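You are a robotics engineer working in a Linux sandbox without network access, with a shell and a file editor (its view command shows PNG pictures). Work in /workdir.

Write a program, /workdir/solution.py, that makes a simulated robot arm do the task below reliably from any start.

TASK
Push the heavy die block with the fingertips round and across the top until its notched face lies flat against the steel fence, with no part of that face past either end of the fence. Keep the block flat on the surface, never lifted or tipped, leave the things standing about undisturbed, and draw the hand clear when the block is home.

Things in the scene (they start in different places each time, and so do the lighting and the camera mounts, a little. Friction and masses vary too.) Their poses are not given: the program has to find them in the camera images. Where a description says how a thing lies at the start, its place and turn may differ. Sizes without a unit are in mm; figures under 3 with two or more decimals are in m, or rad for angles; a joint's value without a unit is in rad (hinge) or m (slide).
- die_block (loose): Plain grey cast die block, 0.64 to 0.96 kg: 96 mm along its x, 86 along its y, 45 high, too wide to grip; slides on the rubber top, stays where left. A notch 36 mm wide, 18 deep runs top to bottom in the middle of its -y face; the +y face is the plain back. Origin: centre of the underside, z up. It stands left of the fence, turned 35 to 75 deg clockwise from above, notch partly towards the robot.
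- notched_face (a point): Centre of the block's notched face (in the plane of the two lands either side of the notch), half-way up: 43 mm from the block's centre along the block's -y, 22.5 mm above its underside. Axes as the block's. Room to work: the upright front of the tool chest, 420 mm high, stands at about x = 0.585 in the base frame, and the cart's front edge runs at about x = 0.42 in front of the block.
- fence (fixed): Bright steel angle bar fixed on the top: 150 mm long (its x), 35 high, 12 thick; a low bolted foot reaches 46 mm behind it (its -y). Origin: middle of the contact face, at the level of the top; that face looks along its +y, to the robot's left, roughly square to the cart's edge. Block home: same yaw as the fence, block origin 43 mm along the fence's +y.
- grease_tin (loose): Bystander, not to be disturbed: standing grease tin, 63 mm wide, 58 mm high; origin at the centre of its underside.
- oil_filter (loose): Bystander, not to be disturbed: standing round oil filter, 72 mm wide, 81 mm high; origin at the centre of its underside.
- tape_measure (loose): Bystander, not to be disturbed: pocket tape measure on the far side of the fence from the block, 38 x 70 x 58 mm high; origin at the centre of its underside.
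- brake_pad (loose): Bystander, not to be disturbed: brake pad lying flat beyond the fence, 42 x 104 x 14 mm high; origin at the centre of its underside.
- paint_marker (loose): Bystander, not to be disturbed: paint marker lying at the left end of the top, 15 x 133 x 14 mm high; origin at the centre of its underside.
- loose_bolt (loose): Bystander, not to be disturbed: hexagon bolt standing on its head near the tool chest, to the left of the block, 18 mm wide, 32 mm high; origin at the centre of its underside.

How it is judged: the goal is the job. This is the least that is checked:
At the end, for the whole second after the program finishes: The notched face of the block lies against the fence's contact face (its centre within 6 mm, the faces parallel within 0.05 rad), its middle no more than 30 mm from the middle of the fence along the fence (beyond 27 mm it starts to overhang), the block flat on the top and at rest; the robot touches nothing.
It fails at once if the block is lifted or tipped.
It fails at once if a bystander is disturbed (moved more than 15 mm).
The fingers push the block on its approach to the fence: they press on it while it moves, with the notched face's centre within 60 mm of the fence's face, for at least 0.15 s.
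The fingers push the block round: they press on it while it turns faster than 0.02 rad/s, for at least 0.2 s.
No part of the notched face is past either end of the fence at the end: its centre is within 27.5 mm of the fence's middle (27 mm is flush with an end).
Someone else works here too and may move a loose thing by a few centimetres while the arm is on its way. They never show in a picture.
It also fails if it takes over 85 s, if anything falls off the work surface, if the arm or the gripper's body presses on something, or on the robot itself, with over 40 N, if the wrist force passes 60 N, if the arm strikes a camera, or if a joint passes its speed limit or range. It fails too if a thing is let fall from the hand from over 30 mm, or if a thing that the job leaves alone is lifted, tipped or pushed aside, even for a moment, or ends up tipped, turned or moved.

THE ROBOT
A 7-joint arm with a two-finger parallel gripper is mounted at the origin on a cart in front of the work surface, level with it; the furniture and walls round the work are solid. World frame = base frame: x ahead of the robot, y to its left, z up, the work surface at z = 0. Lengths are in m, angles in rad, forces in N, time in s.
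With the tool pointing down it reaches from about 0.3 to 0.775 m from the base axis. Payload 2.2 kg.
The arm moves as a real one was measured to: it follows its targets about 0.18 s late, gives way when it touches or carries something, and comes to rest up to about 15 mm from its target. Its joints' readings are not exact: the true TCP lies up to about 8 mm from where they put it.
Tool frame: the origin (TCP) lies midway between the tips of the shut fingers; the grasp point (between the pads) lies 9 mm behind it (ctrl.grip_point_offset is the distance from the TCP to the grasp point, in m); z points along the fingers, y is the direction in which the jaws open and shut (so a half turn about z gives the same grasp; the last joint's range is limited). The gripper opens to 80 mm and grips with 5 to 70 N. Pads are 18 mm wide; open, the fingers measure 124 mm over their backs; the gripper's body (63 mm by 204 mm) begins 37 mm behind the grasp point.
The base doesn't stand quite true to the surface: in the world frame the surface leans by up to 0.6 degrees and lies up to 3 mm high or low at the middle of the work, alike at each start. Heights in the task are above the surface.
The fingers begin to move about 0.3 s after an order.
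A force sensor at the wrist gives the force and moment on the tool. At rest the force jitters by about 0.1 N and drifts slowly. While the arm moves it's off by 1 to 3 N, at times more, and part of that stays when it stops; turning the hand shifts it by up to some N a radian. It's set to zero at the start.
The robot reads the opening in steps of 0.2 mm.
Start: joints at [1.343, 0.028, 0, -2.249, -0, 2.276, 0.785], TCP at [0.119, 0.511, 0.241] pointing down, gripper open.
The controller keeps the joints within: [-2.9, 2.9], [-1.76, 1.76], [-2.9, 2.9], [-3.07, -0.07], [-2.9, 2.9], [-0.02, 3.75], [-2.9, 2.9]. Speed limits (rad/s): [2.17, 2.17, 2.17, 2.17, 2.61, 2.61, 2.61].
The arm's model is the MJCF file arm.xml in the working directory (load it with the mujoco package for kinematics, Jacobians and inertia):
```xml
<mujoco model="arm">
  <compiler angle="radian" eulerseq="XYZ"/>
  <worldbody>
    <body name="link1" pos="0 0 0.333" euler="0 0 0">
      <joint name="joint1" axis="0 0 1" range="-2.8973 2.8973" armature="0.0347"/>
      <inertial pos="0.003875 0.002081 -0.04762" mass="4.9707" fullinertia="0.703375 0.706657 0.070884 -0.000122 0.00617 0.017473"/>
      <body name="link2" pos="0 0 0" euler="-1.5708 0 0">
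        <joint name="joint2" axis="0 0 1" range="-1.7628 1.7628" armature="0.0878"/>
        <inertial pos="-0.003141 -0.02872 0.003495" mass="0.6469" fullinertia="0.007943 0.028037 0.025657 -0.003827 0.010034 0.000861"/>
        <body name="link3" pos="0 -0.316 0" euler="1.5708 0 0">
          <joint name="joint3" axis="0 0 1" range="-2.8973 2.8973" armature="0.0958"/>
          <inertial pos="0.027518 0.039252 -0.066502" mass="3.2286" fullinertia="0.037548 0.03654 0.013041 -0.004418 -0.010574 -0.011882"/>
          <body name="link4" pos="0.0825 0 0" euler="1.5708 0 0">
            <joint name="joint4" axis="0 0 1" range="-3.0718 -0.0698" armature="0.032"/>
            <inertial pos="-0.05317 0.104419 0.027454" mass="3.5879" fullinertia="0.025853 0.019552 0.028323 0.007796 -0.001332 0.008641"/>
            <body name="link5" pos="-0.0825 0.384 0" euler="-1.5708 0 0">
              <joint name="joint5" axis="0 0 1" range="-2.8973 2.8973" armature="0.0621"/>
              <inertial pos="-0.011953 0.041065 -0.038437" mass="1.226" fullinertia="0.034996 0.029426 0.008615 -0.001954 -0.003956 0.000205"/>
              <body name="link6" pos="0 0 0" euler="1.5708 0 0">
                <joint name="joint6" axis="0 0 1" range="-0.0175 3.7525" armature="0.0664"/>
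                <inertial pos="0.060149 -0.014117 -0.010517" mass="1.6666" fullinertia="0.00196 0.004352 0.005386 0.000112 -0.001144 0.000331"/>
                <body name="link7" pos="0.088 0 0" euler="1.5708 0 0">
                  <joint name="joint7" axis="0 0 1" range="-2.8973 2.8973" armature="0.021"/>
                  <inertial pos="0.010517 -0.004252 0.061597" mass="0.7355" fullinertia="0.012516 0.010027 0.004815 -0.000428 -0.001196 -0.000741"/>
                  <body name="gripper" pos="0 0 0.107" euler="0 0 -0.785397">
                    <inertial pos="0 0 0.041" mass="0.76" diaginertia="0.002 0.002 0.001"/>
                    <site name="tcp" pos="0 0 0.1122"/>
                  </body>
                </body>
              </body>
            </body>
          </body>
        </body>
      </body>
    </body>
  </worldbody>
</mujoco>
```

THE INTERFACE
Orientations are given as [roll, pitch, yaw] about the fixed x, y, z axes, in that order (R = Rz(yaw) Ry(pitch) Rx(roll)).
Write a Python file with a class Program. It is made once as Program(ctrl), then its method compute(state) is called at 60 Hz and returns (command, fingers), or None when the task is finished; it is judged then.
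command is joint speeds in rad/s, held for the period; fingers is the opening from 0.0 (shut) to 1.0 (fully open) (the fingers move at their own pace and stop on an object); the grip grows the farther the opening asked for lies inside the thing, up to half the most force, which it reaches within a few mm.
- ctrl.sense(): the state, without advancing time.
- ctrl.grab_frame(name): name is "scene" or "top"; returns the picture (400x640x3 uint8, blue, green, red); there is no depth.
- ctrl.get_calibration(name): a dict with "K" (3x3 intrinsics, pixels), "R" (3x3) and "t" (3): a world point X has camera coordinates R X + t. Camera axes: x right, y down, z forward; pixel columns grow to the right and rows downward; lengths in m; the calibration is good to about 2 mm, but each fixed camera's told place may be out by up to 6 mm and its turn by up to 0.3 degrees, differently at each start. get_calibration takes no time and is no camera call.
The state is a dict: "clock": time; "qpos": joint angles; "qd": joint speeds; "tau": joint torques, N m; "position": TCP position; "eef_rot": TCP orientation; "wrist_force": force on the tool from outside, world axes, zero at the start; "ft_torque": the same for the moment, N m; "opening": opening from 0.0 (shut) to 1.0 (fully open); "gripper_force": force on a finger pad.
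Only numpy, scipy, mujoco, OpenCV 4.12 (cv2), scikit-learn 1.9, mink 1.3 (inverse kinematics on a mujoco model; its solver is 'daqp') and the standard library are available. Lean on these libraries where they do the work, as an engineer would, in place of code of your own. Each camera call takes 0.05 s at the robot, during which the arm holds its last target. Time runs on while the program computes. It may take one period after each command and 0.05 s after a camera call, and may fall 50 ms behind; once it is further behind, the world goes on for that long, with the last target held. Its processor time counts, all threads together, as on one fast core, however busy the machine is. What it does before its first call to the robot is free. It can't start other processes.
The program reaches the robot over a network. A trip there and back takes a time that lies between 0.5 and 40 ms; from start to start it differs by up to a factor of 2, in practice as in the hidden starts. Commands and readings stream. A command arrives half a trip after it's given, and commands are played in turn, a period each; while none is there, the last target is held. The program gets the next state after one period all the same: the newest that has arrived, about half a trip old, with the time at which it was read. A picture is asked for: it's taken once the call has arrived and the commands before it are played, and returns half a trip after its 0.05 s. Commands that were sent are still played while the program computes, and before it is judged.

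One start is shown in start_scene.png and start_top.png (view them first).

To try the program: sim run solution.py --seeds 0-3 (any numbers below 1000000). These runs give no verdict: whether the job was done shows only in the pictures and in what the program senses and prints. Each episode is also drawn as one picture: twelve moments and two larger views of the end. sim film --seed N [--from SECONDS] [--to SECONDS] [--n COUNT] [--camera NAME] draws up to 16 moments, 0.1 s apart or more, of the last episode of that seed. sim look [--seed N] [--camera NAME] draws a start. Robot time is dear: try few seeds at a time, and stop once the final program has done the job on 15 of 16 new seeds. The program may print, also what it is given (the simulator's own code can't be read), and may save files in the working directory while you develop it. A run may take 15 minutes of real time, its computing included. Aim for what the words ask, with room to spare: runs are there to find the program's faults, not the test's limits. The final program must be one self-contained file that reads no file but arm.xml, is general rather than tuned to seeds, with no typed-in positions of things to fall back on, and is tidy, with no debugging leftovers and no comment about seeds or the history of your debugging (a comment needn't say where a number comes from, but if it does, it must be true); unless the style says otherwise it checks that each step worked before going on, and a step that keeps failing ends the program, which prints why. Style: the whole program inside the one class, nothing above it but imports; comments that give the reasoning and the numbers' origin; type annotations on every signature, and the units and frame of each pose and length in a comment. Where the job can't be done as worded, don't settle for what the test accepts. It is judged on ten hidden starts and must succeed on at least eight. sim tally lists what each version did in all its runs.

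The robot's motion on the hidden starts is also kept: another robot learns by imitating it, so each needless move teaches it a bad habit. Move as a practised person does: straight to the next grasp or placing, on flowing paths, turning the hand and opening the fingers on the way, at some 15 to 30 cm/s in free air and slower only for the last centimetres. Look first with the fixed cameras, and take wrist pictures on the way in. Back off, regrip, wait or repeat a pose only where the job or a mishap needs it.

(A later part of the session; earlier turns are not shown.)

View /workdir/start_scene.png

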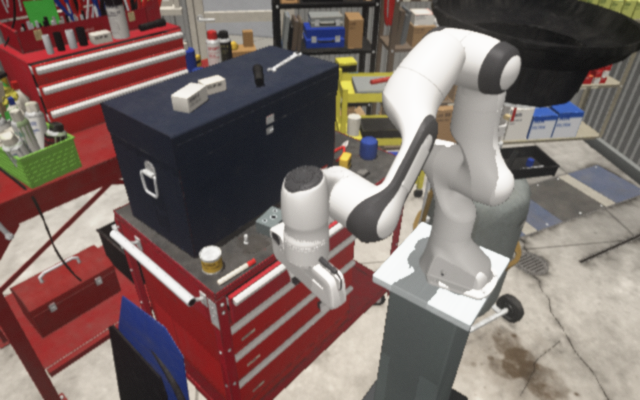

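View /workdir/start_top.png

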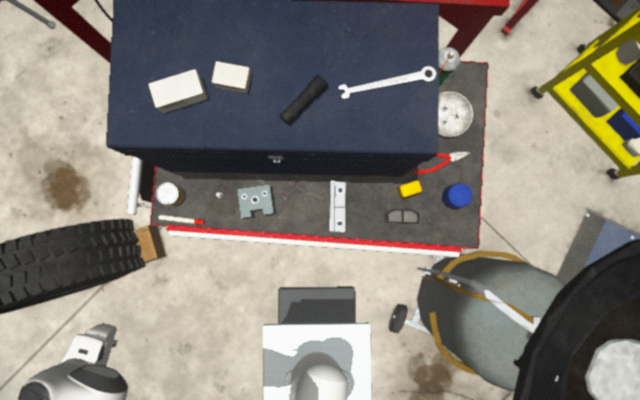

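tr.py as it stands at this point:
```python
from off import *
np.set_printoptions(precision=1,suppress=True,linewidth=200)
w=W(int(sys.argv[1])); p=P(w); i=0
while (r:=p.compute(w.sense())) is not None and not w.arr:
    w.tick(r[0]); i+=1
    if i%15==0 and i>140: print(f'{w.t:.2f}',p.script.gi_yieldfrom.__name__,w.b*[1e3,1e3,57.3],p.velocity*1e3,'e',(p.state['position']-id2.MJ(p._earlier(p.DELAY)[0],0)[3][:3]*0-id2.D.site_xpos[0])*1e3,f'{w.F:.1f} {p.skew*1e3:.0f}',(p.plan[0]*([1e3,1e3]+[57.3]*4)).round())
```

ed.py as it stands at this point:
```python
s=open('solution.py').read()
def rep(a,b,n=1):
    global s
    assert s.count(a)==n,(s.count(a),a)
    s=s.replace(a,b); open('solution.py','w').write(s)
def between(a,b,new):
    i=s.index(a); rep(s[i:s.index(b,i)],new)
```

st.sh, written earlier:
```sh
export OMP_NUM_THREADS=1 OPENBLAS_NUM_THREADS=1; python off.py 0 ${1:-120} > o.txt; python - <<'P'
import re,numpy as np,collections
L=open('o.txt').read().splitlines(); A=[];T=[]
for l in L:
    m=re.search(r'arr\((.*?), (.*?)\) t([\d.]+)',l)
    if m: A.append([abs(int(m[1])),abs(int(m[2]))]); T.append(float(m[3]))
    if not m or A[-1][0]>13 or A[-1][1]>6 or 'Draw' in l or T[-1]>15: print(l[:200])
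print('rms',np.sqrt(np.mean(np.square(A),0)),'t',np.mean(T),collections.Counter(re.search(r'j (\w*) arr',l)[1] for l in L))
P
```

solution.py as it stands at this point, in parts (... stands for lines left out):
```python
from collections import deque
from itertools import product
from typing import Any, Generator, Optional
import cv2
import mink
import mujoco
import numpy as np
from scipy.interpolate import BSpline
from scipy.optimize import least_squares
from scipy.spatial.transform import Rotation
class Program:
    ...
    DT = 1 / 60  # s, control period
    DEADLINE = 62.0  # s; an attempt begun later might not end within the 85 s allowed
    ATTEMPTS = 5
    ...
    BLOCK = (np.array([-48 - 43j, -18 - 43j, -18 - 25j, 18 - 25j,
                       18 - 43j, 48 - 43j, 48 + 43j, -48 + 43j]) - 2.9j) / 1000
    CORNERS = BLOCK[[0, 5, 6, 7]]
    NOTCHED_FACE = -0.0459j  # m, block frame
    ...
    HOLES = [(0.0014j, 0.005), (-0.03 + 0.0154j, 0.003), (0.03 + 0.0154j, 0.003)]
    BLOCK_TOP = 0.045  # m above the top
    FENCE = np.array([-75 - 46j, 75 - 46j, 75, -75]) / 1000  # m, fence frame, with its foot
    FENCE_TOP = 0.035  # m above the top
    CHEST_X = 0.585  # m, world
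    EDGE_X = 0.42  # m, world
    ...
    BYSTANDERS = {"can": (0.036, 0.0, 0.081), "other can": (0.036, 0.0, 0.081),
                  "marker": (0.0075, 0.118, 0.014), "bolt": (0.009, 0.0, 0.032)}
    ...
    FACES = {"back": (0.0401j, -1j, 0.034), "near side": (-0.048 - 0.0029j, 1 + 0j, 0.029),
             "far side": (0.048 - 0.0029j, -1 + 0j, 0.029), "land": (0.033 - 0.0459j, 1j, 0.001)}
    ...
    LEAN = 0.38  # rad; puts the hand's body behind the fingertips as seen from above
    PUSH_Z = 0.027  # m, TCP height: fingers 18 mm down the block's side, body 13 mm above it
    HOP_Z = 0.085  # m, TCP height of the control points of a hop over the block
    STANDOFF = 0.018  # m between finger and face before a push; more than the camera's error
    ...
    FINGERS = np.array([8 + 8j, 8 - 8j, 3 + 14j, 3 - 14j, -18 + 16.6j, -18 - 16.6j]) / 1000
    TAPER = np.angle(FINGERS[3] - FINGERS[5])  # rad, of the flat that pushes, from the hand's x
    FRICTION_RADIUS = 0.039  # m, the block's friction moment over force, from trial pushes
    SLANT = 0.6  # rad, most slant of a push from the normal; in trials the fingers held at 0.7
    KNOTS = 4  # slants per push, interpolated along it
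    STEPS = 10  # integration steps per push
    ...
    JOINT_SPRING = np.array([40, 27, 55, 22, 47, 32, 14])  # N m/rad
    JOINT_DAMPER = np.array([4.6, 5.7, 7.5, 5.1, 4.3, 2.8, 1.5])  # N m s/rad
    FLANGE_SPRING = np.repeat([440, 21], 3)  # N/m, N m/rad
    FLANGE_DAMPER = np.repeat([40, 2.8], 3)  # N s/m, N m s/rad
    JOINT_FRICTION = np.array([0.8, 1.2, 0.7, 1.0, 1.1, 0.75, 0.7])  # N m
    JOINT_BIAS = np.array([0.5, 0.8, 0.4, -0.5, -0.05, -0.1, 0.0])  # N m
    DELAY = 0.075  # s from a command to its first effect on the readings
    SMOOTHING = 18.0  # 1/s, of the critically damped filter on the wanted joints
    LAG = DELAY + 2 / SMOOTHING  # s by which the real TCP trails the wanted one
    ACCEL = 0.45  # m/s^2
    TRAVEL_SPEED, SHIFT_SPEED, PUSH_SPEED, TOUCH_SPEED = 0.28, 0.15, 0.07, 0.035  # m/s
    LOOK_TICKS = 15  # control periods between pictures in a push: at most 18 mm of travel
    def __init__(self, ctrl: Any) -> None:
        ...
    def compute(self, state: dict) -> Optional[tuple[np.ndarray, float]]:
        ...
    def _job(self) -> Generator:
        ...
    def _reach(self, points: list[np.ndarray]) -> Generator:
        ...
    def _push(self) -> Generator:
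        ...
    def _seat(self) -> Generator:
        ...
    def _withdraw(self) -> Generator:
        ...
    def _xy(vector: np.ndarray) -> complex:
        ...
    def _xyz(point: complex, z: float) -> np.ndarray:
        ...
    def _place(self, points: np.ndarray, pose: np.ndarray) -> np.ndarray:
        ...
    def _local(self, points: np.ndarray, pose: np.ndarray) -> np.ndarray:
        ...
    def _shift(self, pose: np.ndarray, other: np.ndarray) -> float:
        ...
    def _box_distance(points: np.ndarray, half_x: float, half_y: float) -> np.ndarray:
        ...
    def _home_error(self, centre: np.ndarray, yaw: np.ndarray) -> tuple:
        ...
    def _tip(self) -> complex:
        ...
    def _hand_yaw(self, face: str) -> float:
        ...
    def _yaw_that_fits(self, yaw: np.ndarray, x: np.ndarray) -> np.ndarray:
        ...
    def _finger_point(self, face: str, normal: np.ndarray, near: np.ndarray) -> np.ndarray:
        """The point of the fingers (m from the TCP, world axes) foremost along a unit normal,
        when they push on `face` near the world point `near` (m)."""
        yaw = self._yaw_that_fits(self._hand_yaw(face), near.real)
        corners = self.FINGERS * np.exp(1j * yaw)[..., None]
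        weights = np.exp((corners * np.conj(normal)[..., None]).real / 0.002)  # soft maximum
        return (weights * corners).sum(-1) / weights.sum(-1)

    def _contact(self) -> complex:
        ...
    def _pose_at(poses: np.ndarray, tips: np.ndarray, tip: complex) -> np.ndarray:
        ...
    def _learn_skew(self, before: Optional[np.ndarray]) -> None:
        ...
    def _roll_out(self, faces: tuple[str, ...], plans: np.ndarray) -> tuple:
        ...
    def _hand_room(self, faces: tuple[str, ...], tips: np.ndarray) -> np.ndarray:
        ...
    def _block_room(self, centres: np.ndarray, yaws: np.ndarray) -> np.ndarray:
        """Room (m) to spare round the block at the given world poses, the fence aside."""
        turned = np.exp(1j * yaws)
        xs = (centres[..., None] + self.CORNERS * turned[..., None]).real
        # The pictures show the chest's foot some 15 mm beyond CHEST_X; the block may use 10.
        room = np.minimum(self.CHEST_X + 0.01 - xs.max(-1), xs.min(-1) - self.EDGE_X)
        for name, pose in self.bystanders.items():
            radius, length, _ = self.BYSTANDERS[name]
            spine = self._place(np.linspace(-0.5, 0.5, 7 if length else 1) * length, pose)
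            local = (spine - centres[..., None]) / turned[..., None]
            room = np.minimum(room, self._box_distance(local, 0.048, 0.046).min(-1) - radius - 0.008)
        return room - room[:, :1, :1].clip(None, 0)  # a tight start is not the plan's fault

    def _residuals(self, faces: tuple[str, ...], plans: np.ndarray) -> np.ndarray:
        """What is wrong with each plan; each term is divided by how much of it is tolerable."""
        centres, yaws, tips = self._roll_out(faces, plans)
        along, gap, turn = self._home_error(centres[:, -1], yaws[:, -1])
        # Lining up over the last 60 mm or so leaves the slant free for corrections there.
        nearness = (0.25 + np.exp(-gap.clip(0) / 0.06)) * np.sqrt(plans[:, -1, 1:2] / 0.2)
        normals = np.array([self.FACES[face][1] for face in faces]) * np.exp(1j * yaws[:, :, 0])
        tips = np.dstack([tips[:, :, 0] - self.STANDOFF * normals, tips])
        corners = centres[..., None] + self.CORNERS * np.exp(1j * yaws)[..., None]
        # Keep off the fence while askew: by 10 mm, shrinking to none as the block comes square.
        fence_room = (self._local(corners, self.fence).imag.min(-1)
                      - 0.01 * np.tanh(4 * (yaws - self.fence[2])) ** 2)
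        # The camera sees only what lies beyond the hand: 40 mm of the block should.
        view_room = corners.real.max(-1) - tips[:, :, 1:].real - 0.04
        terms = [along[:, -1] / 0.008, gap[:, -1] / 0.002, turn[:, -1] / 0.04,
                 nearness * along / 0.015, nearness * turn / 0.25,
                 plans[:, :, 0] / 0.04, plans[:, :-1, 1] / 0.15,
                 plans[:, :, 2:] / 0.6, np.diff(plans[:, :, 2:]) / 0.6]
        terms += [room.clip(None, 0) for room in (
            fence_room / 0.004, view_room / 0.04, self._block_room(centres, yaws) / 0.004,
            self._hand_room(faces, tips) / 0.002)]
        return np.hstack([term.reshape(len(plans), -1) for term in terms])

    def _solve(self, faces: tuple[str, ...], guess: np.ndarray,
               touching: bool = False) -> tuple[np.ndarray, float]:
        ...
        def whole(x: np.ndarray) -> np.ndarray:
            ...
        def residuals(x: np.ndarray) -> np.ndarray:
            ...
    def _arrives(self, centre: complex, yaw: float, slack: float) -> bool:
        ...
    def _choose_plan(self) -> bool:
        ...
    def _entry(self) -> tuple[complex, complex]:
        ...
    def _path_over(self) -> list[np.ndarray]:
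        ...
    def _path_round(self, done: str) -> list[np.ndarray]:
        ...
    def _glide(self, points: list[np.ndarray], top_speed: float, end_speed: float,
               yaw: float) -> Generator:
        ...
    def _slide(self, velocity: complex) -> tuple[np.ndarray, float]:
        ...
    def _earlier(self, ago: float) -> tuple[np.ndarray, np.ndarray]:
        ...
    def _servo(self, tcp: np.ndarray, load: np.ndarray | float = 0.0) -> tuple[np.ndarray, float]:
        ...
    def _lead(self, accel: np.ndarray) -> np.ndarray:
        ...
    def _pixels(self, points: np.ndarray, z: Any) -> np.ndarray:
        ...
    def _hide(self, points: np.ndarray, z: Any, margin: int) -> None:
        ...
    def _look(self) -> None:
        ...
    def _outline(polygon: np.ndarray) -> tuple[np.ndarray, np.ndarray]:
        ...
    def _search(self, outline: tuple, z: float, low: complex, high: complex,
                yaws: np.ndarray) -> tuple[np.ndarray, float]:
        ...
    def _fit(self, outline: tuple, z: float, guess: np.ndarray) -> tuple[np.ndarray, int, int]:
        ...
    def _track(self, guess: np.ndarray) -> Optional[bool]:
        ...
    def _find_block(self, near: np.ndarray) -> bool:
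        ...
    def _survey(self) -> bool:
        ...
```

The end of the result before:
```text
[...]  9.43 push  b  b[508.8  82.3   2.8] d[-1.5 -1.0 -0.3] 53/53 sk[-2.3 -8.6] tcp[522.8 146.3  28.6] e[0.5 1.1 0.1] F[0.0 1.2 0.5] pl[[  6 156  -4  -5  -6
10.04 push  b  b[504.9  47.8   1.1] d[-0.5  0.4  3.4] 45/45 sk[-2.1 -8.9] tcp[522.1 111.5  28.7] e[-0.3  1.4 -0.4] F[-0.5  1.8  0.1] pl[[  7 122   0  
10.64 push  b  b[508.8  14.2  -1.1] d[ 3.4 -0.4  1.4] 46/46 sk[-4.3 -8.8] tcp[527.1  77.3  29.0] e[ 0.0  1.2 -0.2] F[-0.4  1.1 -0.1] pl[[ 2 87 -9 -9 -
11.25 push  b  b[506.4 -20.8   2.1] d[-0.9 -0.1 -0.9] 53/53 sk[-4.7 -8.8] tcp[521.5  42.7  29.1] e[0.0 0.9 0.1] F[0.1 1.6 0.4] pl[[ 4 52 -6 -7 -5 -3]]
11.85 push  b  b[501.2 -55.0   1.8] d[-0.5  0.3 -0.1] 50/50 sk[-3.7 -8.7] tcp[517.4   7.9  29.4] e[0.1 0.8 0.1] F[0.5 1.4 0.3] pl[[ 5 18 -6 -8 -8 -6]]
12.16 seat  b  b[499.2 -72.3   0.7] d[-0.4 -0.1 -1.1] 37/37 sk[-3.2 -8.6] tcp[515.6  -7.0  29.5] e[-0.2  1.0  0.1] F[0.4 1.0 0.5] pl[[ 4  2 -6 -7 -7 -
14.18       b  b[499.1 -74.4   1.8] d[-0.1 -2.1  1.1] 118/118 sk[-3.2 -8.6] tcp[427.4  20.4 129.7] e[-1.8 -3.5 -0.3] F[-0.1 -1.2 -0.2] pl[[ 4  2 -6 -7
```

```bash
cd /workdir; export OMP_NUM_THREADS=1; python tr.py 75 | tail -18; sed 's/along, gap, turn = self._home_error(centres\[:, -1\], yaws\[:, -1\])/along, gap, turn = self._home_error(centres[:, -1] - (0.03 if self.fence[2] < 0 else -0.028), yaws[:, -1])/' solution.py > biased.py; sim run biased.py --seeds 3-5 | grep -v drawn
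```

```bash
cd /workdir; sim film --seed 0 --from 2 --to 14.4 --n 16 --camera scene; cp "$(ls -t pics/*.png | head -1)" pics/v.png
```

View /workdir/pics/v.png

```text
6.35 _reach [548.2 200.7  -0.2] [ 61.   49.1 -54.9] e [ 1.7  0.4 -0.6] 0.0+0.0j -3-3j [  6. 230.  -2.   3.  -2.  -8.]
6.60 _reach [548.2 200.7  -0.2] [   0.    -0.  -142.7] e [-0.   1.1 -2.1] 0.0+0.0j -3-3j [  6. 230.  -2.   3.  -2.  -8.]
6.85 _reach [548.2 200.7  -0.2] [ -2.1 -46.2 -31.5] e [ 0.1 -1.1 -1.6] 0.0+0.0j -3-3j [  6. 230.  -2.   3.  -2.  -8.]
7.15 _push [548.2 200.7  -0.2] [  0.1 -35.   -1.6] e [ 1.  -0.4  0.7] 0.0+0.0j -3-3j [  8. 229.  -6.  -5.  -3.  -5.]
7.45 _push [548.2 200.1  -0.2] [ -0.4 -35.    0.7] e [ 0.9  0.2 -0.1] -0.3-2.1j -3-3j [  7. 229.  -4.  -3.  -3.  -5.]
7.75 _push [547.2 193.4   0.9] [-11.4 -69.    0.6] e [0.1 4.6 1.9] -0.4-3.3j -4-4j [  6. 227.  -9.  -8.  -5.  -3.]
8.05 _push [545.5 173.1   3.3] [ -3.4 -69.9   0.4] e [-1.3  0.2  1.5] -0.2-3.4j -5-5j [  9. 216.  -9.  -7.  -4.  -5.]
8.35 _push [545.6 155.4   3.7] [  6.2 -69.7   0.3] e [-1.1 -0.   0.6] 0.2-3.4j -6-4j [ 12. 197.  -7.  -6.  -5.  -7.]
8.65 _push [546.2 137.3   2.5] [ -8.7 -69.5   0.3] e [-0.  -0.7  0.3] -0.1-3.4j -7-5j [ 10. 178. -12. -10.  -8.  -2.]
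8.95 _push [545.5 121.1   4. ] [ -7.7 -69.6   0.2] e [0.  0.1 0.3] -0.2-3.4j -8-5j [ 10. 161. -12. -11.  -8.  -1.]
9.25 _push [543.7 104.    3.5] [ -3.9 -69.9   0.2] e [0.3 0.1 0.2] -0.2-3.3j -9-5j [ 10. 145. -10. -10.  -6.   1.]
9.55 _push [542.2  86.9   2.9] [ -0.4 -70.    0.1] e [ 0.1  0.3 -0.1] -0.1-3.4j -10-5j [ 10. 127.  -9. -10.  -6.   3.]
9.85 _push [541.8  69.6   2.7] [  0.9 -70.    0.1] e [-0.1  0.5 -0.2] 0.0-3.4j -10-5j [ 10. 110.  -7. -10.  -5.   2.]
10.15 _push [541.9  52.1   2.8] [ -0.4 -70.    0.1] e [-0.1  0.5 -0.3] 0.0-3.4j -11-5j [ 8. 93. -5. -8. -3.  7.]
10.45 _push [542.2  34.6   2.9] [  3.7 -69.9   0.1] e [-0.1  0.5 -0.3] 0.1-3.4j -12-5j [ 9. 76. -3. -7. -1. 12.]
10.75 _push [542.6  16.9   2.3] [  3.  -69.9   0. ] e [-0.   0.5 -0.3] 0.1-3.4j -13-5j [ 7. 59. -4. -5.  4. 16.]
11.05 _push [543.   -0.6   1.4] [  6.3 -69.7   0. ] e [-0.   0.6 -0.4] 0.1-3.4j -14-5j [ 6. 41. -2. -1.  8. 18.]
11.35 _push [543.6 -17.6  -0.6] [ 17.6 -58.    0. ] e [-0.2  0.6 -0.5] 0.1-3.4j -14-6j [ 5. 23.  2.  5. 13. 23.]
seed 3: ran (17.01 s, 0.43 s of it while the program computed)
  peaks (forces smoothed over 0.04 s; joint_speed as a share of its limit): {'wrist_N': 16.5, 'joint_speed': 0.37}; upsets: ['die_block was moved 25 mm at 1.7 s']
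  printed:
    The block was moved: planning again.
    Block is -6.2 mm along the fence, -1.6 mm off it and turned -0.005 rad.
    Done: the block is home.
seed 4: ran (13.78 s, 0.4 s of it while the program computed)
  peaks (forces smoothed over 0.04 s; joint_speed as a share of its limit): {'wrist_N': 16.58, 'joint_speed': 0.34}
  printed:
    Block is -1.9 mm along the fence, -2.2 mm off it and turned +0.003 rad.
    Done: the block is home.
seed 5: ran (14.54 s, 0.26 s of it while the program computed)
  peaks (forces smoothed over 0.04 s; joint_speed as a share of its limit): {'wrist_N': 16.77, 'joint_speed': 0.34}
  printed:
    Block is +7.6 mm along the fence, -1.6 mm off it and turned +0.001 rad.
    Done: the block is home.
3 run
```

```text
picture: /workdir/pics/part_0_0.png
```

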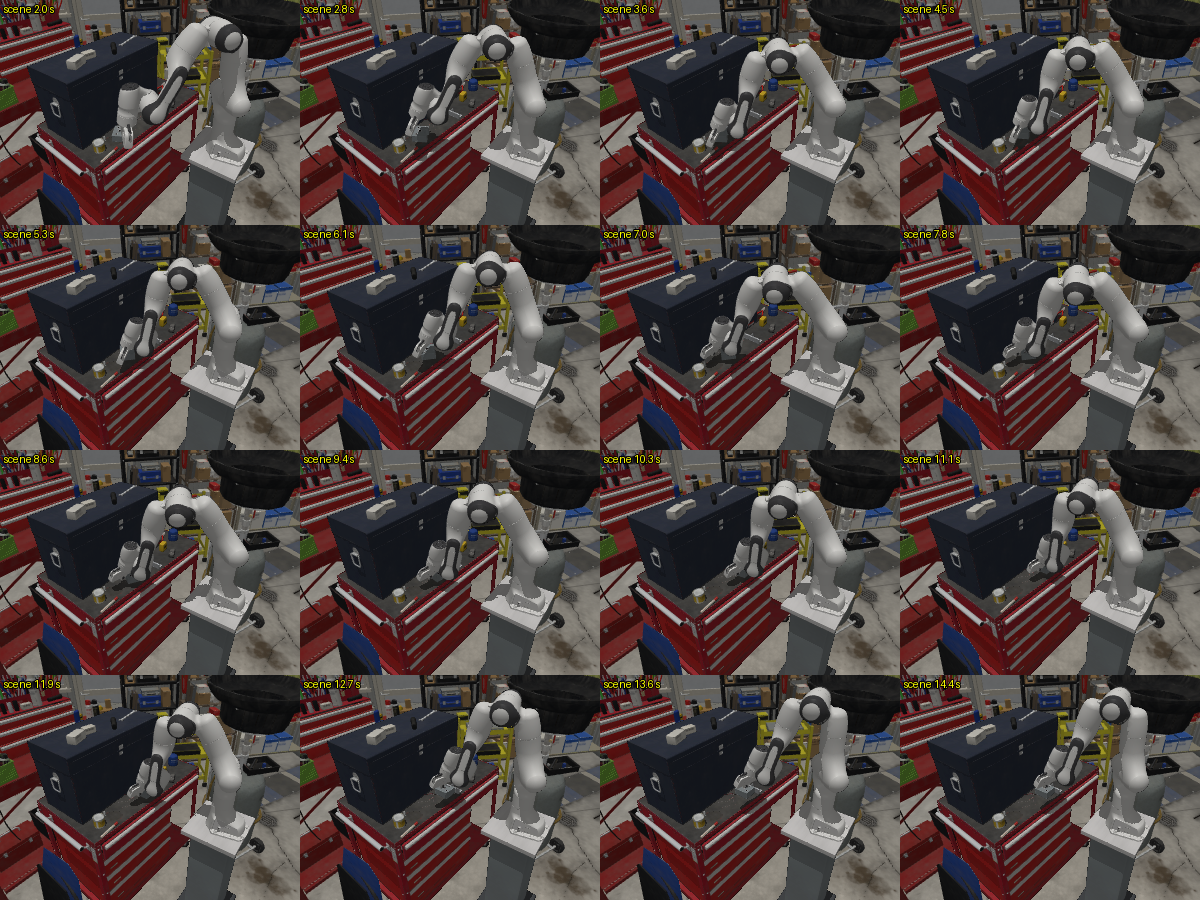

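```bash
cd /workdir; python - <<'E'
from ed import *
rep("self._hand_yaw(face), near.real)","self._hand_yaw(face), (near - self.skew).real)")
rep("        terms = [along[:, -1]","        # A block that hugs the chest cannot be steered: it needs its half diagonal to turn in.\n        turning_room = self.CHEST_FOOT_X - 0.064 - centres.real\n        terms = [along[:, -1]")
rep("            self._hand_room(faces, tips) / 0.002)]","            turning_room / 0.02, self._hand_room(faces, tips) / 0.002)]")
rep("        # The pictures show the chest's foot some 15 mm beyond CHEST_X; the block may use 10.\n","")
rep("self.CHEST_X + 0.01 - xs","self.CHEST_FOOT_X - xs")
rep("    EDGE_X =","    CHEST_FOOT_X = CHEST_X + 0.01  # m; in the pictures its foot stands 10 to 25 mm further back\n    EDGE_X =")
E
bash st.sh 200| tail; cat solution.py; awk 'length>100' solution.py
```

```text
29 b[488.  14. -95.] f[ 483. -119.    0.] sk-2-4j nb arr(15, -4) t9.0 x0.416-0.551 z0.024 emax[2.5 4.6 3.2] 
35 b[522.   5. -96.] f[ 491. -127.    9.] sk2-3j nb arr(-15, 1) t9.2 x0.414-0.573 z0.025 emax[2.7 3.9 4.1] 
61 b[510.  93. -40.] f[492. -76.   4.] sk-3+13j b arr(18, -17) t6.6 x0.438-0.580 z0.024 emax[4.4 2.7 3. ] 
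148 b[509.  80. -43.] f[ 499. -112.    5.] sk-5+10j b arr(14, 0) t7.5 x0.428-0.571 z0.026 emax[2.8 2.5 5.5] 
rms [4.26086846 1.5411035 ] t 10.157499999999999 Counter({'nb': 181, 'cb': 12, 'b': 6, 'lb': 1})
from collections import deque
from itertools import product
from typing import Any, Generator, Optional

import cv2
import mink
import mujoco
import numpy as np
from scipy.interpolate import BSpline
from scipy.optimize import least_squares
from scipy.spatial.transform import Rotation


class Program:
    """Push the die block round with the shut fingertips and seat its notched face on the fence.

    The chest leaves no room to turn the 204 mm hand across the strip, so the block cannot be
    pushed with two spread fingers. It is pushed at one point and steered like a reversing
    trailer. The hand leans back towards the robot, which lets the top camera see past it.
    The fewest pushes that reach the fence are planned, and solved anew with each picture.

    Units are m, rad, s and N. Points in the plane of the top are complex numbers x + iy.
    A pose is an array [x, y, yaw]. Poses of things are in the world frame as the top camera
    sees it; TCP positions are in the world frame as the joints give it; `self.skew` is the
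    small shift from the second to the first.
    """

    DT = 1 / 60  # s, control period
    DEADLINE = 62.0  # s; an attempt begun later might not end within the 85 s allowed
    ATTEMPTS = 5

    # Sizes from the task, in m. The block's frame is put at its centroid, about which friction
    # balances: the notch moves that 2.9 mm towards the back. Outlines run anticlockwise.
    BLOCK = (np.array([-48 - 43j, -18 - 43j, -18 - 25j, 18 - 25j,
                       18 - 43j, 48 - 43j, 48 + 43j, -48 + 43j]) - 2.9j) / 1000
    CORNERS = BLOCK[[0, 5, 6, 7]]
    NOTCHED_FACE = -0.0459j  # m, block frame
    # The three holes in its top, (centre, radius) in m, block frame, measured in pictures.
    HOLES = [(0.0014j, 0.005), (-0.03 + 0.0154j, 0.003), (0.03 + 0.0154j, 0.003)]
    BLOCK_TOP = 0.045  # m above the top
    FENCE = np.array([-75 - 46j, 75 - 46j, 75, -75]) / 1000  # m, fence frame, with its foot
    FENCE_TOP = 0.035  # m above the top
    CHEST_X = 0.585  # m, world
    CHEST_FOOT_X = CHEST_X + 0.01  # m; in the pictures its foot stands 10 to 25 mm further back
    EDGE_X = 0.42  # m, world
    # Bystanders that can stand on the block's side of the fence: (radius, length between the
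    # centres of the rounded ends, height), in m. The outlines of the tin and the filter are too
    # alike to tell apart, so both count as a can of the filter's size, the larger.
    BYSTANDERS = {"can": (0.036, 0.0, 0.081), "other can": (0.036, 0.0, 0.081),
                  "marker": (0.0075, 0.118, 0.014), "bolt": (0.009, 0.0, 0.032)}
    # Where the block can be pushed: (middle in m, inward normal, usable half width in m), block
    # frame. The contact stays 14 mm from a corner, for the camera's and the arm's errors.
    FACES = {"back": (0.0401j, -1j, 0.034), "near side": (-0.048 - 0.0029j, 1 + 0j, 0.029),
             "far side": (0.048 - 0.0029j, -1 + 0j, 0.029), "land": (0.033 - 0.0459j, 1j, 0.001)}
    FACES["crowded side"] = FACES["near side"]

    LEAN = 0.38  # rad; puts the hand's body behind the fingertips as seen from above
    PUSH_Z = 0.027  # m, TCP height: fingers 18 mm down the block's side, body 13 mm above it
    HOP_Z = 0.085  # m, TCP height of the control points of a hop over the block
    STANDOFF = 0.018  # m between finger and face before a push; more than the camera's error
    # Corners of the shut fingers below the block's top, in m from the TCP, hand at yaw 0: at the
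    # tips, and where the leaning, widening fingers pass the top edge (matched to trial pushes).
    FINGERS = np.array([8 + 8j, 8 - 8j, 3 + 14j, 3 - 14j, -18 + 16.6j, -18 - 16.6j]) / 1000
    TAPER = np.angle(FINGERS[3] - FINGERS[5])  # rad, of the flat that pushes, from the hand's x

    FRICTION_RADIUS = 0.039  # m, the block's friction moment over force, from trial pushes
    SLANT = 0.6  # rad, most slant of a push from the normal; in trials the fingers held at 0.7
    KNOTS = 4  # slants per push, interpolated along it
    STEPS = 10  # integration steps per push

    # The arm acts as springs and dampers, on the joints and on the flange, with dry friction.
    # These values were fitted to logged trial moves, which they reproduce to about 1 mm.
    JOINT_SPRING = np.array([40, 27, 55, 22, 47, 32, 14])  # N m/rad
    JOINT_DAMPER = np.array([4.6, 5.7, 7.5, 5.1, 4.3, 2.8, 1.5])  # N m s/rad
    FLANGE_SPRING = np.repeat([440, 21], 3)  # N/m, N m/rad
    FLANGE_DAMPER = np.repeat([40, 2.8], 3)  # N s/m, N m s/rad
    JOINT_FRICTION = np.array([0.8, 1.2, 0.7, 1.0, 1.1, 0.75, 0.7])  # N m
    JOINT_BIAS = np.array([0.5, 0.8, 0.4, -0.5, -0.05, -0.1, 0.0])  # N m
    DELAY = 0.075  # s from a command to its first effect on the readings
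    SMOOTHING = 18.0  # 1/s, of the critically damped filter on the wanted joints
    LAG = DELAY + 2 / SMOOTHING  # s by which the real TCP trails the wanted one
    ACCEL = 0.45  # m/s^2
    TRAVEL_SPEED, SHIFT_SPEED, PUSH_SPEED, TOUCH_SPEED = 0.28, 0.15, 0.07, 0.035  # m/s
    LOOK_TICKS = 15  # control periods between pictures in a push: at most 18 mm of travel

    def __init__(self, ctrl: Any) -> None:
        self.ctrl = ctrl
        self.model = mujoco.MjModel.from_xml_path("arm.xml")
        self.measured = mink.Configuration(self.model)
        self.wanted = mink.Configuration(self.model)
        # Near the base and above the top the arm can hardly roll the hand about the tool's x.
        # So that roll is held loosely, and the elbow (joint 3) is damped against chasing it.
        self.tcp_task = mink.FrameTask("tcp", "site", 2.0, orientation_cost=[0.1, 0.5, 0.5])
        self.posture_task = mink.PostureTask(self.model, [0, 0, 0.03, 0, 0.3, 0, 0], gain=0.1)
        self.damping_task = mink.DampingTask(self.model, [0, 0, 0.14, 0, 0, 0, 0])

        # The holes' rims keep the fit true when the hand hides most of the outline.
        points, normals = self._outline(self.BLOCK)
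        rim = np.exp(2j * np.pi * np.arange(8) / 8)
        self.block_edges = (np.hstack([points] + [at + radius * rim for at, radius in self.HOLES]),
                            np.hstack([normals] + [-rim] * len(self.HOLES)))

        self.state = ctrl.sense()
        self.camera = ctrl.get_calibration("top")
        self.wanted.update(self.state["qpos"])
        self.tcp = np.array(self.state["position"])  # m, wanted TCP position
        self.velocity = np.zeros(3)  # m/s, of the wanted TCP
        self.lean, self.yaw = -self.state["eef_rot"][1], self.state["eef_rot"][2]  # rad, wanted
        self.smooth, self.smooth_speed = self.wanted.q, np.zeros(7)  # rad, rad/s, filtered joints
        self.target = self.wanted.q  # rad, where the commands so far have put the arm's target
        self.history = deque(maxlen=30)  # (clock, filtered joints, wanted TCP), newest last
        self.trim = np.zeros(7)  # rad, integral of the joints' following error
        self.load = np.zeros(2)  # N, world x and y, smoothed force on the fingers allowed for
        self.drag = self.JOINT_BIAS.copy()  # N m, dry friction allowed for

        self.picture = np.zeros((400, 640), np.float32)
        self.hidden = np.zeros((400, 640), np.uint8)  # pixels not to be trusted
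        self.block = self.fence = None  # poses
        self.bystanders = {}  # name: pose
        self.skew = 0j  # m, camera's view of the TCP less the joints' view of it
        self.skew_cov = np.eye(2) * 0.005 ** 2  # m^2
        self.rest = np.zeros(3)  # N, wrist force read before the current push
        self.faces = ()  # the faces still to be pushed, in order
        self.plan = np.zeros((0, 2 + self.KNOTS))  # per push: place (m), length (m), slants (rad)
        self.script = self._job()

    def compute(self, state: dict) -> Optional[tuple[np.ndarray, float]]:
        self.state = state
        return next(self.script, None)

    # ------------------------------------------------------------------ the job

    def _job(self) -> Generator:
        """Look, plan, push, draw clear and check; start again from the look after a mishap."""
        if not self._survey():
            return
        for _ in range(self.ATTEMPTS):
            if self.state["clock"] > self.DEADLINE:
                break
            if not self._choose_plan():
                print("Stopped: no pushes found that bring the block home clear of everything.")
                return
            trouble = yield from self._reach(self._path_over())
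            if trouble == "the block was moved":
                print("The block was moved: planning again.")
                continue
            while not trouble:
                trouble = yield from self._push()
                if trouble or len(self.faces) == 1:
                    break
                done, self.faces, self.plan = self.faces[0], self.faces[1:], self.plan[1:]
                trouble = yield from self._reach(self._path_round(done))
            if not trouble:
                trouble = yield from self._seat()
            if trouble:
                print(f"Drawing back to look: {trouble}.")
            yield from self._withdraw()
            self._look()
            if not (self._track(self.block) or self._find_block(self.block)):
                print("Stopped: the block is no longer to be seen.")
                return
            along, gap, turn = self._home_error(self._xy(self.block), self.block[2])
            print(f"Block is {along * 1000:+.1f} mm along the fence, {gap * 1000:+.1f} mm off it "
                  f"and turned {turn:+.3f} rad.")
            # Tighter than the task's 27 mm, 6 mm and 0.05 rad, for the error of the picture.
            if not trouble and abs(along) < 0.022 and abs(gap) < 0.005 and abs(turn) < 0.035:
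                print("Done: the block is home.")
                return
        print("Stopped: out of attempts or time, and the block is not home.")

    def _reach(self, points: list[np.ndarray]) -> Generator:
        """Bring the fingers to the start of the next push. Returns the trouble met, if any."""
        from_afar = np.linalg.norm(points[-1] - self.tcp) > 0.25
        # Someone may move the block meanwhile, so look with this much of the way left (m): once
        # before the hand covers the block, once before the fingers go below its top.
        looks = [0.05, 0.14] if from_afar else []
        rest = self.state["wrist_force"]
        yaw = self._hand_yaw(self.faces[0])
        speed = self.TRAVEL_SPEED if from_afar else self.SHIFT_SPEED
        for left, command in self._glide(points, speed, self.TOUCH_SPEED, yaw):
            yield command
            if self.state["position"][2] > 0.09:  # above everything: any force is sensor drift
                rest = self.state["wrist_force"]
            elif self.tcp[2] < self.state["position"][2] and \
                    self.state["wrist_force"][2] - rest[2] > 8.0:
                return "the hand came down on something"
            if looks and left < looks[-1]:
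                looks.pop()
                self._look()
                before = self.block
                if self._track(before) is False and not self._find_block(before):
                    return "the block is not where it was"
                if self._shift(self.block, before) > 0.005:
                    return "the block was moved"
        return None

    def _push(self) -> Generator:
        """Carry out the first push of the plan, steering by pictures. Returns any trouble."""
        middle, normal, half_width = self.FACES[self.faces[0]]
        self.rest = self.state["wrist_force"]
        poses, tips = self.block[None], np.array([self._tip()])
        touched = None  # the block's pose at the previous picture, if it was being pushed then
        blind = astray = 0  # pictures in a row
        for _ in range(60):  # some 20 s, over twice the longest push
            self._look()
            expected = self._pose_at(poses, tips, self._tip())
            seen = self._track(expected)
            if seen is False:
                seen = self._find_block(expected)
            if not seen:
                self.block = expected
            blind = 0 if seen else blind + 1
            if blind > 7:
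                return "the block has been out of sight too long"
            # Sliding takes over 2 N. The sensor alone could be drift, so the picture must agree.
            felt = -(self._xy(self.state["wrist_force"] - self.rest)
                     / (normal * np.exp(1j * self.block[2]))).real > 0.7
            moving = felt and self._shift(self.block, poses[0]) > 0.002
            if moving and seen:
                self._learn_skew(touched)
            touched = self.block if moving and seen else None

            contact = (self._contact() - middle) / normal  # real: into the face, imag: along it
            if abs(contact.imag) > half_width + 0.02 or abs(contact.real) > 0.045:
                return "the fingers are off the face"
            self.plan[0, 0] = np.clip(contact.imag, -half_width - 0.014, half_width + 0.014)
            self.plan, _ = self._solve(self.faces, self.plan, touching=True)
            centres, yaws, tips = (a[0] for a in self._roll_out(self.faces, self.plan[None]))
            astray = 0 if self._arrives(centres[-1, -1], yaws[-1, -1], 1.5) else astray + moving
            if astray > 3:
                return "the block has gone off course"
            if self._hand_room(self.faces[:1], np.array([self._tip()])).min() < -0.012:
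                return "the hand has used up its room"
            poses = np.c_[centres[0].real, centres[0].imag, yaws[0]]
            tips = tips[0] - tips[0, 0] + self._tip()
            gap = 0.0 if moving else max(-contact.real, 0.0)
            tips += (gap + 1e-5) * normal * np.exp(1j * self.block[2])
            poses, tips = np.r_[poses[:1], poses], np.r_[self._tip(), tips]

            # The wanted TCP runs ahead of the real one, so it joins the path that far along.
            run = np.r_[0, np.cumsum(np.abs(np.diff(tips)))]
            at = np.linalg.norm(self.tcp - self._earlier(self.LAG)[1])
            for _ in range(self.LOOK_TICKS):
                left = run[-1] - at - 0.004  # m; the hand carries on by about 4 mm as it turns back
                if left <= 0:
                    self.block = self._pose_at(poses, tips, np.interp(at, run, tips))
                    return None
                if np.linalg.norm((self.state["wrist_force"] - self.rest)[:2]) > 18.0:
                    return "the block is stuck"  # sliding takes less than its weight, 9.4 N
< truncated lines 255-586 >
....tcp + 0.1 * self.velocity + 1e-5, *points])
        knots = np.r_[0, 0, np.linspace(0, 1, len(control) - 1), 1, 1]
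        spline, u = BSpline(knots, control, 2), np.linspace(0, 1, 600)
        run = np.r_[0, np.cumsum(np.linalg.norm(np.diff(spline(u), axis=0), axis=1))]
        bend = (np.linalg.norm(np.cross(spline(u, 1), spline(u, 2)), axis=1)
                / np.linalg.norm(spline(u, 1), axis=1) ** 3)
        # The fastest speed from which the hand can still brake for every bend and for the end.
        limit = np.sqrt(2 * self.ACCEL / (bend + 1e-6)).clip(self.TOUCH_SPEED, top_speed)
        limit[-1] = max(end_speed, 0.005)
        energy = np.minimum.accumulate((limit ** 2 + 2 * self.ACCEL * run)[::-1])[::-1]
        limit = np.sqrt(energy - 2 * self.ACCEL * run)
        at, speed = 0.0, np.linalg.norm(self.velocity)
        # The yaw is blended as a twist from the arm's bearing, which keeps the wrist quiet.
        first = np.array([self.lean, self.yaw - np.angle(self._xy(self.tcp))])
        final = np.array([self.LEAN, yaw - np.angle(self._xy(points[-1]))])
        while at < run[-1]:
            speed = min(speed + self.ACCEL * self.DT, np.interp(at, run, limit))
            at = min(at + speed * self.DT, run[-1])
            tcp = spline(np.interp(at, run, u))
            share = np.sin(np.pi / 2 * min(1.0, at / (0.9 * run[-1]))) ** 2  # done at 90 %
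            self.lean, twist = first + share * (final - first)
            self.yaw = twist + np.angle(self._xy(tcp))
            yield run[-1] - at, self._servo(tcp)

    def _slide(self, velocity: complex) -> tuple[np.ndarray, float]:
        """One period of pushing, easing towards `velocity` (m/s, world)."""
        eased = self._xy(self.velocity) + 0.4 * (velocity - self._xy(self.velocity))
        # The fingers cling to the block's top edge. Give way up or down, by 4 mm/s for each N,
        # so that they neither pull the block up nor pin it down; 0.5 N down is the aim.
        force = self.state["wrist_force"] - self.rest
        rise = 0.004 * (force[2] - 0.5) - (self.tcp[2] - self.PUSH_Z)  # m/s, with a weak pull back
        z = np.clip(self.tcp[2] + rise * self.DT, self.PUSH_Z - 0.005, self.PUSH_Z + 0.005)
        # Brace against most of the block's drag, but stay soft against anything harder.
        load = 0.8 * force[:2] / max(1.0, np.linalg.norm(force[:2]) / 5.0)
        return self._servo(self._xyz(self._xy(self.tcp) + eased * self.DT, z), load)

    def _earlier(self, ago: float) -> tuple[np.ndarray, np.ndarray]:
        """The filtered joints (rad) and wanted TCP (m, world) of `ago` seconds before."""
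        table = np.array(self.history)
        row = [np.interp(self.state["clock"] - ago, table[:, 0], column) for column in table.T]
        return np.array(row[1:8]), np.array(row[8:])

    def _servo(self, tcp: np.ndarray, load: np.ndarray | float = 0.0) -> tuple[np.ndarray, float]:
        """The command for a wanted TCP (m, world) under a level `load` (N, world); fingers shut."""
        self.load += 0.15 * (load - self.load)
        self.velocity, self.tcp = (tcp - self.tcp) / self.DT, tcp
        yaw = self._yaw_that_fits(self.yaw, tcp[0])
        attitude = Rotation.from_euler("xyz", [np.pi, -self.lean, yaw]).as_matrix()
        self.tcp_task.set_target(
            mink.SE3.from_rotation_and_translation(mink.SO3.from_matrix(attitude), tcp))
        # The elbow, not joint 5, makes the sideways part of the lean: the wrist is nearly
        # straight, so joint 5 would have to swing far, and into the camera's view.
        posture = np.zeros(7)
        posture[2] = -2.8 * self.lean * np.sin(np.arctan2(tcp[1], tcp[0]) - yaw)
        self.posture_task.set_target(posture)
        tasks = [self.tcp_task, self.posture_task, self.damping_task]
        speeds = mink.solve_ik(self.wanted, tasks, self.DT, "daqp", damping=1e-6)
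        speeds /= max(1.0, np.abs(speeds).max() / 1.5)  # rad/s; the lowest limit is 2.17
        self.wanted.integrate_inplace(speeds, self.DT)
        accel = self.SMOOTHING * (self.SMOOTHING * (self.wanted.q - self.smooth)
                                  - 2 * self.smooth_speed)
        self.smooth_speed = self.smooth_speed + accel * self.DT
        self.smooth = self.smooth + self.smooth_speed * self.DT
        self.history.append(np.r_[self.state["clock"], self.smooth, tcp])

        # Integrate away what the lead misses. A fast joint's error is mostly timing: discount it.
        error = self._earlier(self.DELAY)[0] - self.state["qpos"]
        error /= 1 + np.sum((self.smooth_speed / 0.6) ** 2)
        self.trim = (self.trim + 2.0 * self.DT * error).clip(-0.04, 0.04)
        command = (self.smooth + self._lead(accel) + self.trim - self.target) / self.DT
        command /= max(1.0, np.abs(command).max() / 1.9)
        self.target = self.target + command * self.DT
        return command, 0.0

    def _lead(self, accel: np.ndarray) -> np.ndarray:
        """How far (rad) the target must lead for the arm's springs to give `accel` (rad/s^2)."""
        jacobian = np.zeros((6, 7))
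        mujoco.mj_jacBody(self.model, self.wanted.data, jacobian[:3], jacobian[3:],
                          self.model.body("gripper").id)
        inertial = self.wanted.get_inertia_matrix() @ accel
        spring = np.diag(self.JOINT_SPRING) + jacobian.T * self.FLANGE_SPRING @ jacobian
        damper = np.diag(self.JOINT_DAMPER) + jacobian.T * self.FLANGE_DAMPER @ jacobian
        # Friction changes sides as a joint reverses, and stays as it is while the joint rests.
        self.drag += (0.2 * np.tanh(np.abs(self.smooth_speed) / 0.03)
                      * (self.JOINT_FRICTION * np.sign(self.smooth_speed) - self.drag))
        return np.linalg.solve(spring, inertial + damper @ self.smooth_speed + self.drag
                               - self.JOINT_BIAS - self.load @ jacobian[:2])

    # ------------------------------------------------------------------ vision

    def _pixels(self, points: np.ndarray, z: Any) -> np.ndarray:
        """Top-camera pixels (column, row) of world points (m) at the height or heights z (m)."""
        world = np.stack(np.broadcast_arrays(points.real, points.imag, z), -1)
        rays = (world @ self.camera["R"].T + self.camera["t"]) @ self.camera["K"].T
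        return (rays[..., :2] / rays[..., 2:]).astype(np.float32)

    def _hide(self, points: np.ndarray, z: Any, margin: int) -> None:
        """Distrust the pixels within `margin` pixels of the hull of some world points (m)."""
        hull = cv2.convexHull(np.rint(self._pixels(points, z)).astype(np.int32))
        cv2.fillConvexPoly(self.hidden, hull, 1)
        cv2.polylines(self.hidden, [hull], True, 1, 2 * margin)

    def _look(self) -> None:
        """Take a top picture and mark what the arm covers. A pixel is about 3 mm on the top."""
        # In the brightest channel the blue filter and the marker's red cap stand out too.
        blue, green, red = cv2.split(self.ctrl.grab_frame("top"))
        self.picture = cv2.max(cv2.max(blue, green), red).astype(np.float32)
        self.state = self.ctrl.sense()
        self.measured.update(self.state["qpos"])
        data = self.measured.data
        self.hidden[:] = 0
        if self.fence is not None:  # the block shows no edge against the bright steel
            self._hide(self._place(self.FENCE, self.fence), self.FENCE_TOP, 2)
        # Fingers and body as boxes in the tool frame (m), with the x limits the pictures show.
        for limits in [((-0.01, 0.01), (-0.022, 0.022), (-0.046, 0.0)),
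                       ((-0.036, 0.022), (-0.102, 0.102), (-0.112, -0.046))]:
            box = np.array(list(product(*limits)))
            box = data.site("tcp").xpos + box @ data.site("tcp").xmat.reshape(3, 3).T
            self._hide(box[:, 0] + 1j * box[:, 1] + self.skew, box[:, 2], 3)
        for links, margin in [(("gripper", "link7"), 21), (("link7", "link5"), 24),
                              (("link5", "link4"), 32)]:
            axis = np.array([data.body(link).xpos for link in links])
            self._hide(axis[:, 0] + 1j * axis[:, 1] + self.skew, axis[:, 2], margin)

    @staticmethod
    def _outline(polygon: np.ndarray) -> tuple[np.ndarray, np.ndarray]:
        """Points (m) about 3 mm apart on a polygon, clear of its corners, and outward normals."""
        points, normals = [], []
        for start, end in zip(polygon, np.roll(polygon, -1)):
            length, way = abs(end - start), np.sign(end - start)
            spots = np.linspace(0.004, length - 0.004, int(length / 0.003) - 1)
            points += list(start + way * spots)
            normals += [-1j * way] * len(spots)
        return np.array(points), np.array(normals)

    def _search(self, outline: tuple, z: float, low: complex, high: complex,
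                yaws: np.ndarray) -> tuple[np.ndarray, float]:
        """The best pose of a bright outline at height z (m) between two world corners (m).

        The score, 0 to 1, rests on the direction of the brightness gradient and hardly on its
        strength, so the chest's shadow does not matter.
        """
        points, normals = outline
        cell = 0.0025  # m
        pad = int(np.abs(points).max() / cell) + 2
        xs = np.arange(low.real - pad * cell, high.real + pad * cell, cell)
        ys = np.arange(low.imag - pad * cell, high.imag + pad * cell, cell)
        pixels = self._pixels(xs[:, None] + 1j * ys, z)
        plane = np.log(cv2.remap(self.picture, pixels, None, cv2.INTER_LINEAR) + 10)
        field = np.stack(np.gradient(cv2.GaussianBlur(plane, (0, 0), 0.8)), -1)
        field /= np.linalg.norm(field, axis=-1, keepdims=True) + 0.05
        field[cv2.remap(self.hidden, pixels, None, cv2.INTER_NEAREST) > 0] = 0
        matches = []
        for yaw in yaws:
            cells = np.round(points * np.exp(1j * yaw) / cell) + pad * (1 + 1j)
            inward = -normals * np.exp(1j * yaw) / len(points)
            template = np.zeros((2 * pad + 1, 2 * pad + 1, 2), np.float32)
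            np.add.at(template, (cells.real.astype(int), cells.imag.astype(int)),
                      np.c_[inward.real, inward.imag])
            _, score, _, (j, i) = cv2.minMaxLoc(cv2.matchTemplate(field, template, cv2.TM_CCORR))
            matches.append((np.array([xs[i + pad], ys[j + pad], yaw]), score))
        return max(matches, key=lambda match: match[1])

    def _fit(self, outline: tuple, z: float, guess: np.ndarray) -> tuple[np.ndarray, int, int]:
        """Fit an outline at height z (m) to the nearby bright-to-dark edges.

        Returns the pose, how many of its points lie on an edge, and how many are in view.
        """
        pose = guess.copy()
        prior = np.diag([0.1, 0.1, 3e-4])  # holds what the visible edges leave open at the guess
        for reach in (0.008, 0.006, 0.005, 0.005):  # m searched either side of the outline
            points, normals = self._place(outline[0], pose), outline[1] * np.exp(1j * pose[2])
            across = np.arange(-reach, reach + 1e-4, 0.0005)
            pixels = self._pixels(points[:, None] + normals[:, None] * across, z)
            profiles = cv2.remap(self.picture, pixels, None, cv2.INTER_CUBIC)
            covered = cv2.remap(self.hidden, pixels, None, cv2.INTER_NEAREST)
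            in_view = covered[:, len(across) // 2] == 0
            drops = -np.diff(profiles)
            peaks = (drops - 0.5 * drops.max(1, keepdims=True)).clip(1e-6)
            errors = peaks @ (across[1:] - 0.00025) / peaks.sum(1)
            sharp = in_view & (drops.max(1) > 0.025 * (profiles.mean(1) + 10))
            weights = sharp / (1 + (errors / (reach - 0.004)) ** 2)
            rows = np.c_[normals.real, normals.imag, (np.conj(outline[0]) * outline[1]).imag]
            pose += np.linalg.solve(rows.T @ (rows * weights[:, None]) + prior,
                                    rows.T @ (weights * errors) + prior @ (guess - pose))
        return pose, int((sharp & (np.abs(errors) < 0.002)).sum()), int(in_view.sum())

    def _track(self, guess: np.ndarray) -> Optional[bool]:
        """Update the block's pose from near `guess`. False: not there. None: too little shows."""
        pose, on_edge, in_view = self._fit(self.block_edges, self.BLOCK_TOP, guess)
        if in_view < 15:  # 45 mm of outline
            return None
        if on_edge < 0.75 * in_view:
            return False
        self.block = pose
        return True

    def _find_block(self, near: np.ndarray) -> bool:
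        """Search for the block within 60 mm and 0.6 rad of the pose `near`."""
        centre, span = self._xy(near), 0.06 + 0.06j
        pose, score = self._search(self.block_edges, self.BLOCK_TOP, centre - span,
                                   centre + span, near[2] + np.linspace(-0.6, 0.6, 17))
        return score > 0.2 and bool(self._track(pose))

    def _survey(self) -> bool:
        """Find the fence, the block to its left and the bystanders there, in one picture."""
        self._look()
        # The strip between the cart's edge and the chest, as far as the arm reaches (m, world).
        low, high = complex(self.EDGE_X, -0.5), complex(self.CHEST_X, 0.5)
        outline = self._outline(self.FENCE)
        pose, score = self._search(outline, self.FENCE_TOP, low, high, np.arange(-0.35, 0.36, 0.05))
        if score < 0.55:
            print("Stopped: the fence is not to be seen.")
            return False
        self.fence = self._fit(outline, self.FENCE_TOP, pose)[0]
        self._hide(self._place(self.FENCE, self.fence), self.FENCE_TOP, 2)

        low = complex(self.EDGE_X, self.fence[1])
        pose, score = self._search(self.block_edges, self.BLOCK_TOP, low, high,
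                                   np.arange(-2.3, 0.4, 0.09))
        if score < 0.5 or not self._track(pose):
            print("Stopped: the block is not to be seen.")
            return False
        self._hide(self._place(self.CORNERS, self.block), self.BLOCK_TOP, 2)

        for name, (radius, length, height) in self.BYSTANDERS.items():
            if length:
                outline = self._outline((length / 2 + radius) * np.array([-1, 1, 1, -1])
                                        + radius * np.array([-1j, -1j, 1j, 1j]))
                yaws = np.pi / 2 + np.arange(-0.7, 0.71, 0.07)  # it lies along the strip
            else:
                normals = np.exp(2j * np.pi * np.arange(48) / 48)
                rings = radius * np.resize([1.0, 0.87], 48)  # the tin is 0.87 of the filter's width
                outline, yaws = (rings * normals, normals), np.zeros(1)
            pose, score = self._search(outline, height, low, high, yaws)
            if score > 0.5:
                self.bystanders[name] = pose
                self._hide(self._place(outline[0], pose), height, 2)
        return True
            room = np.minimum(room, self._box_distance(local, 0.048, 0.046).min(-1) - radius - 0.008)
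```

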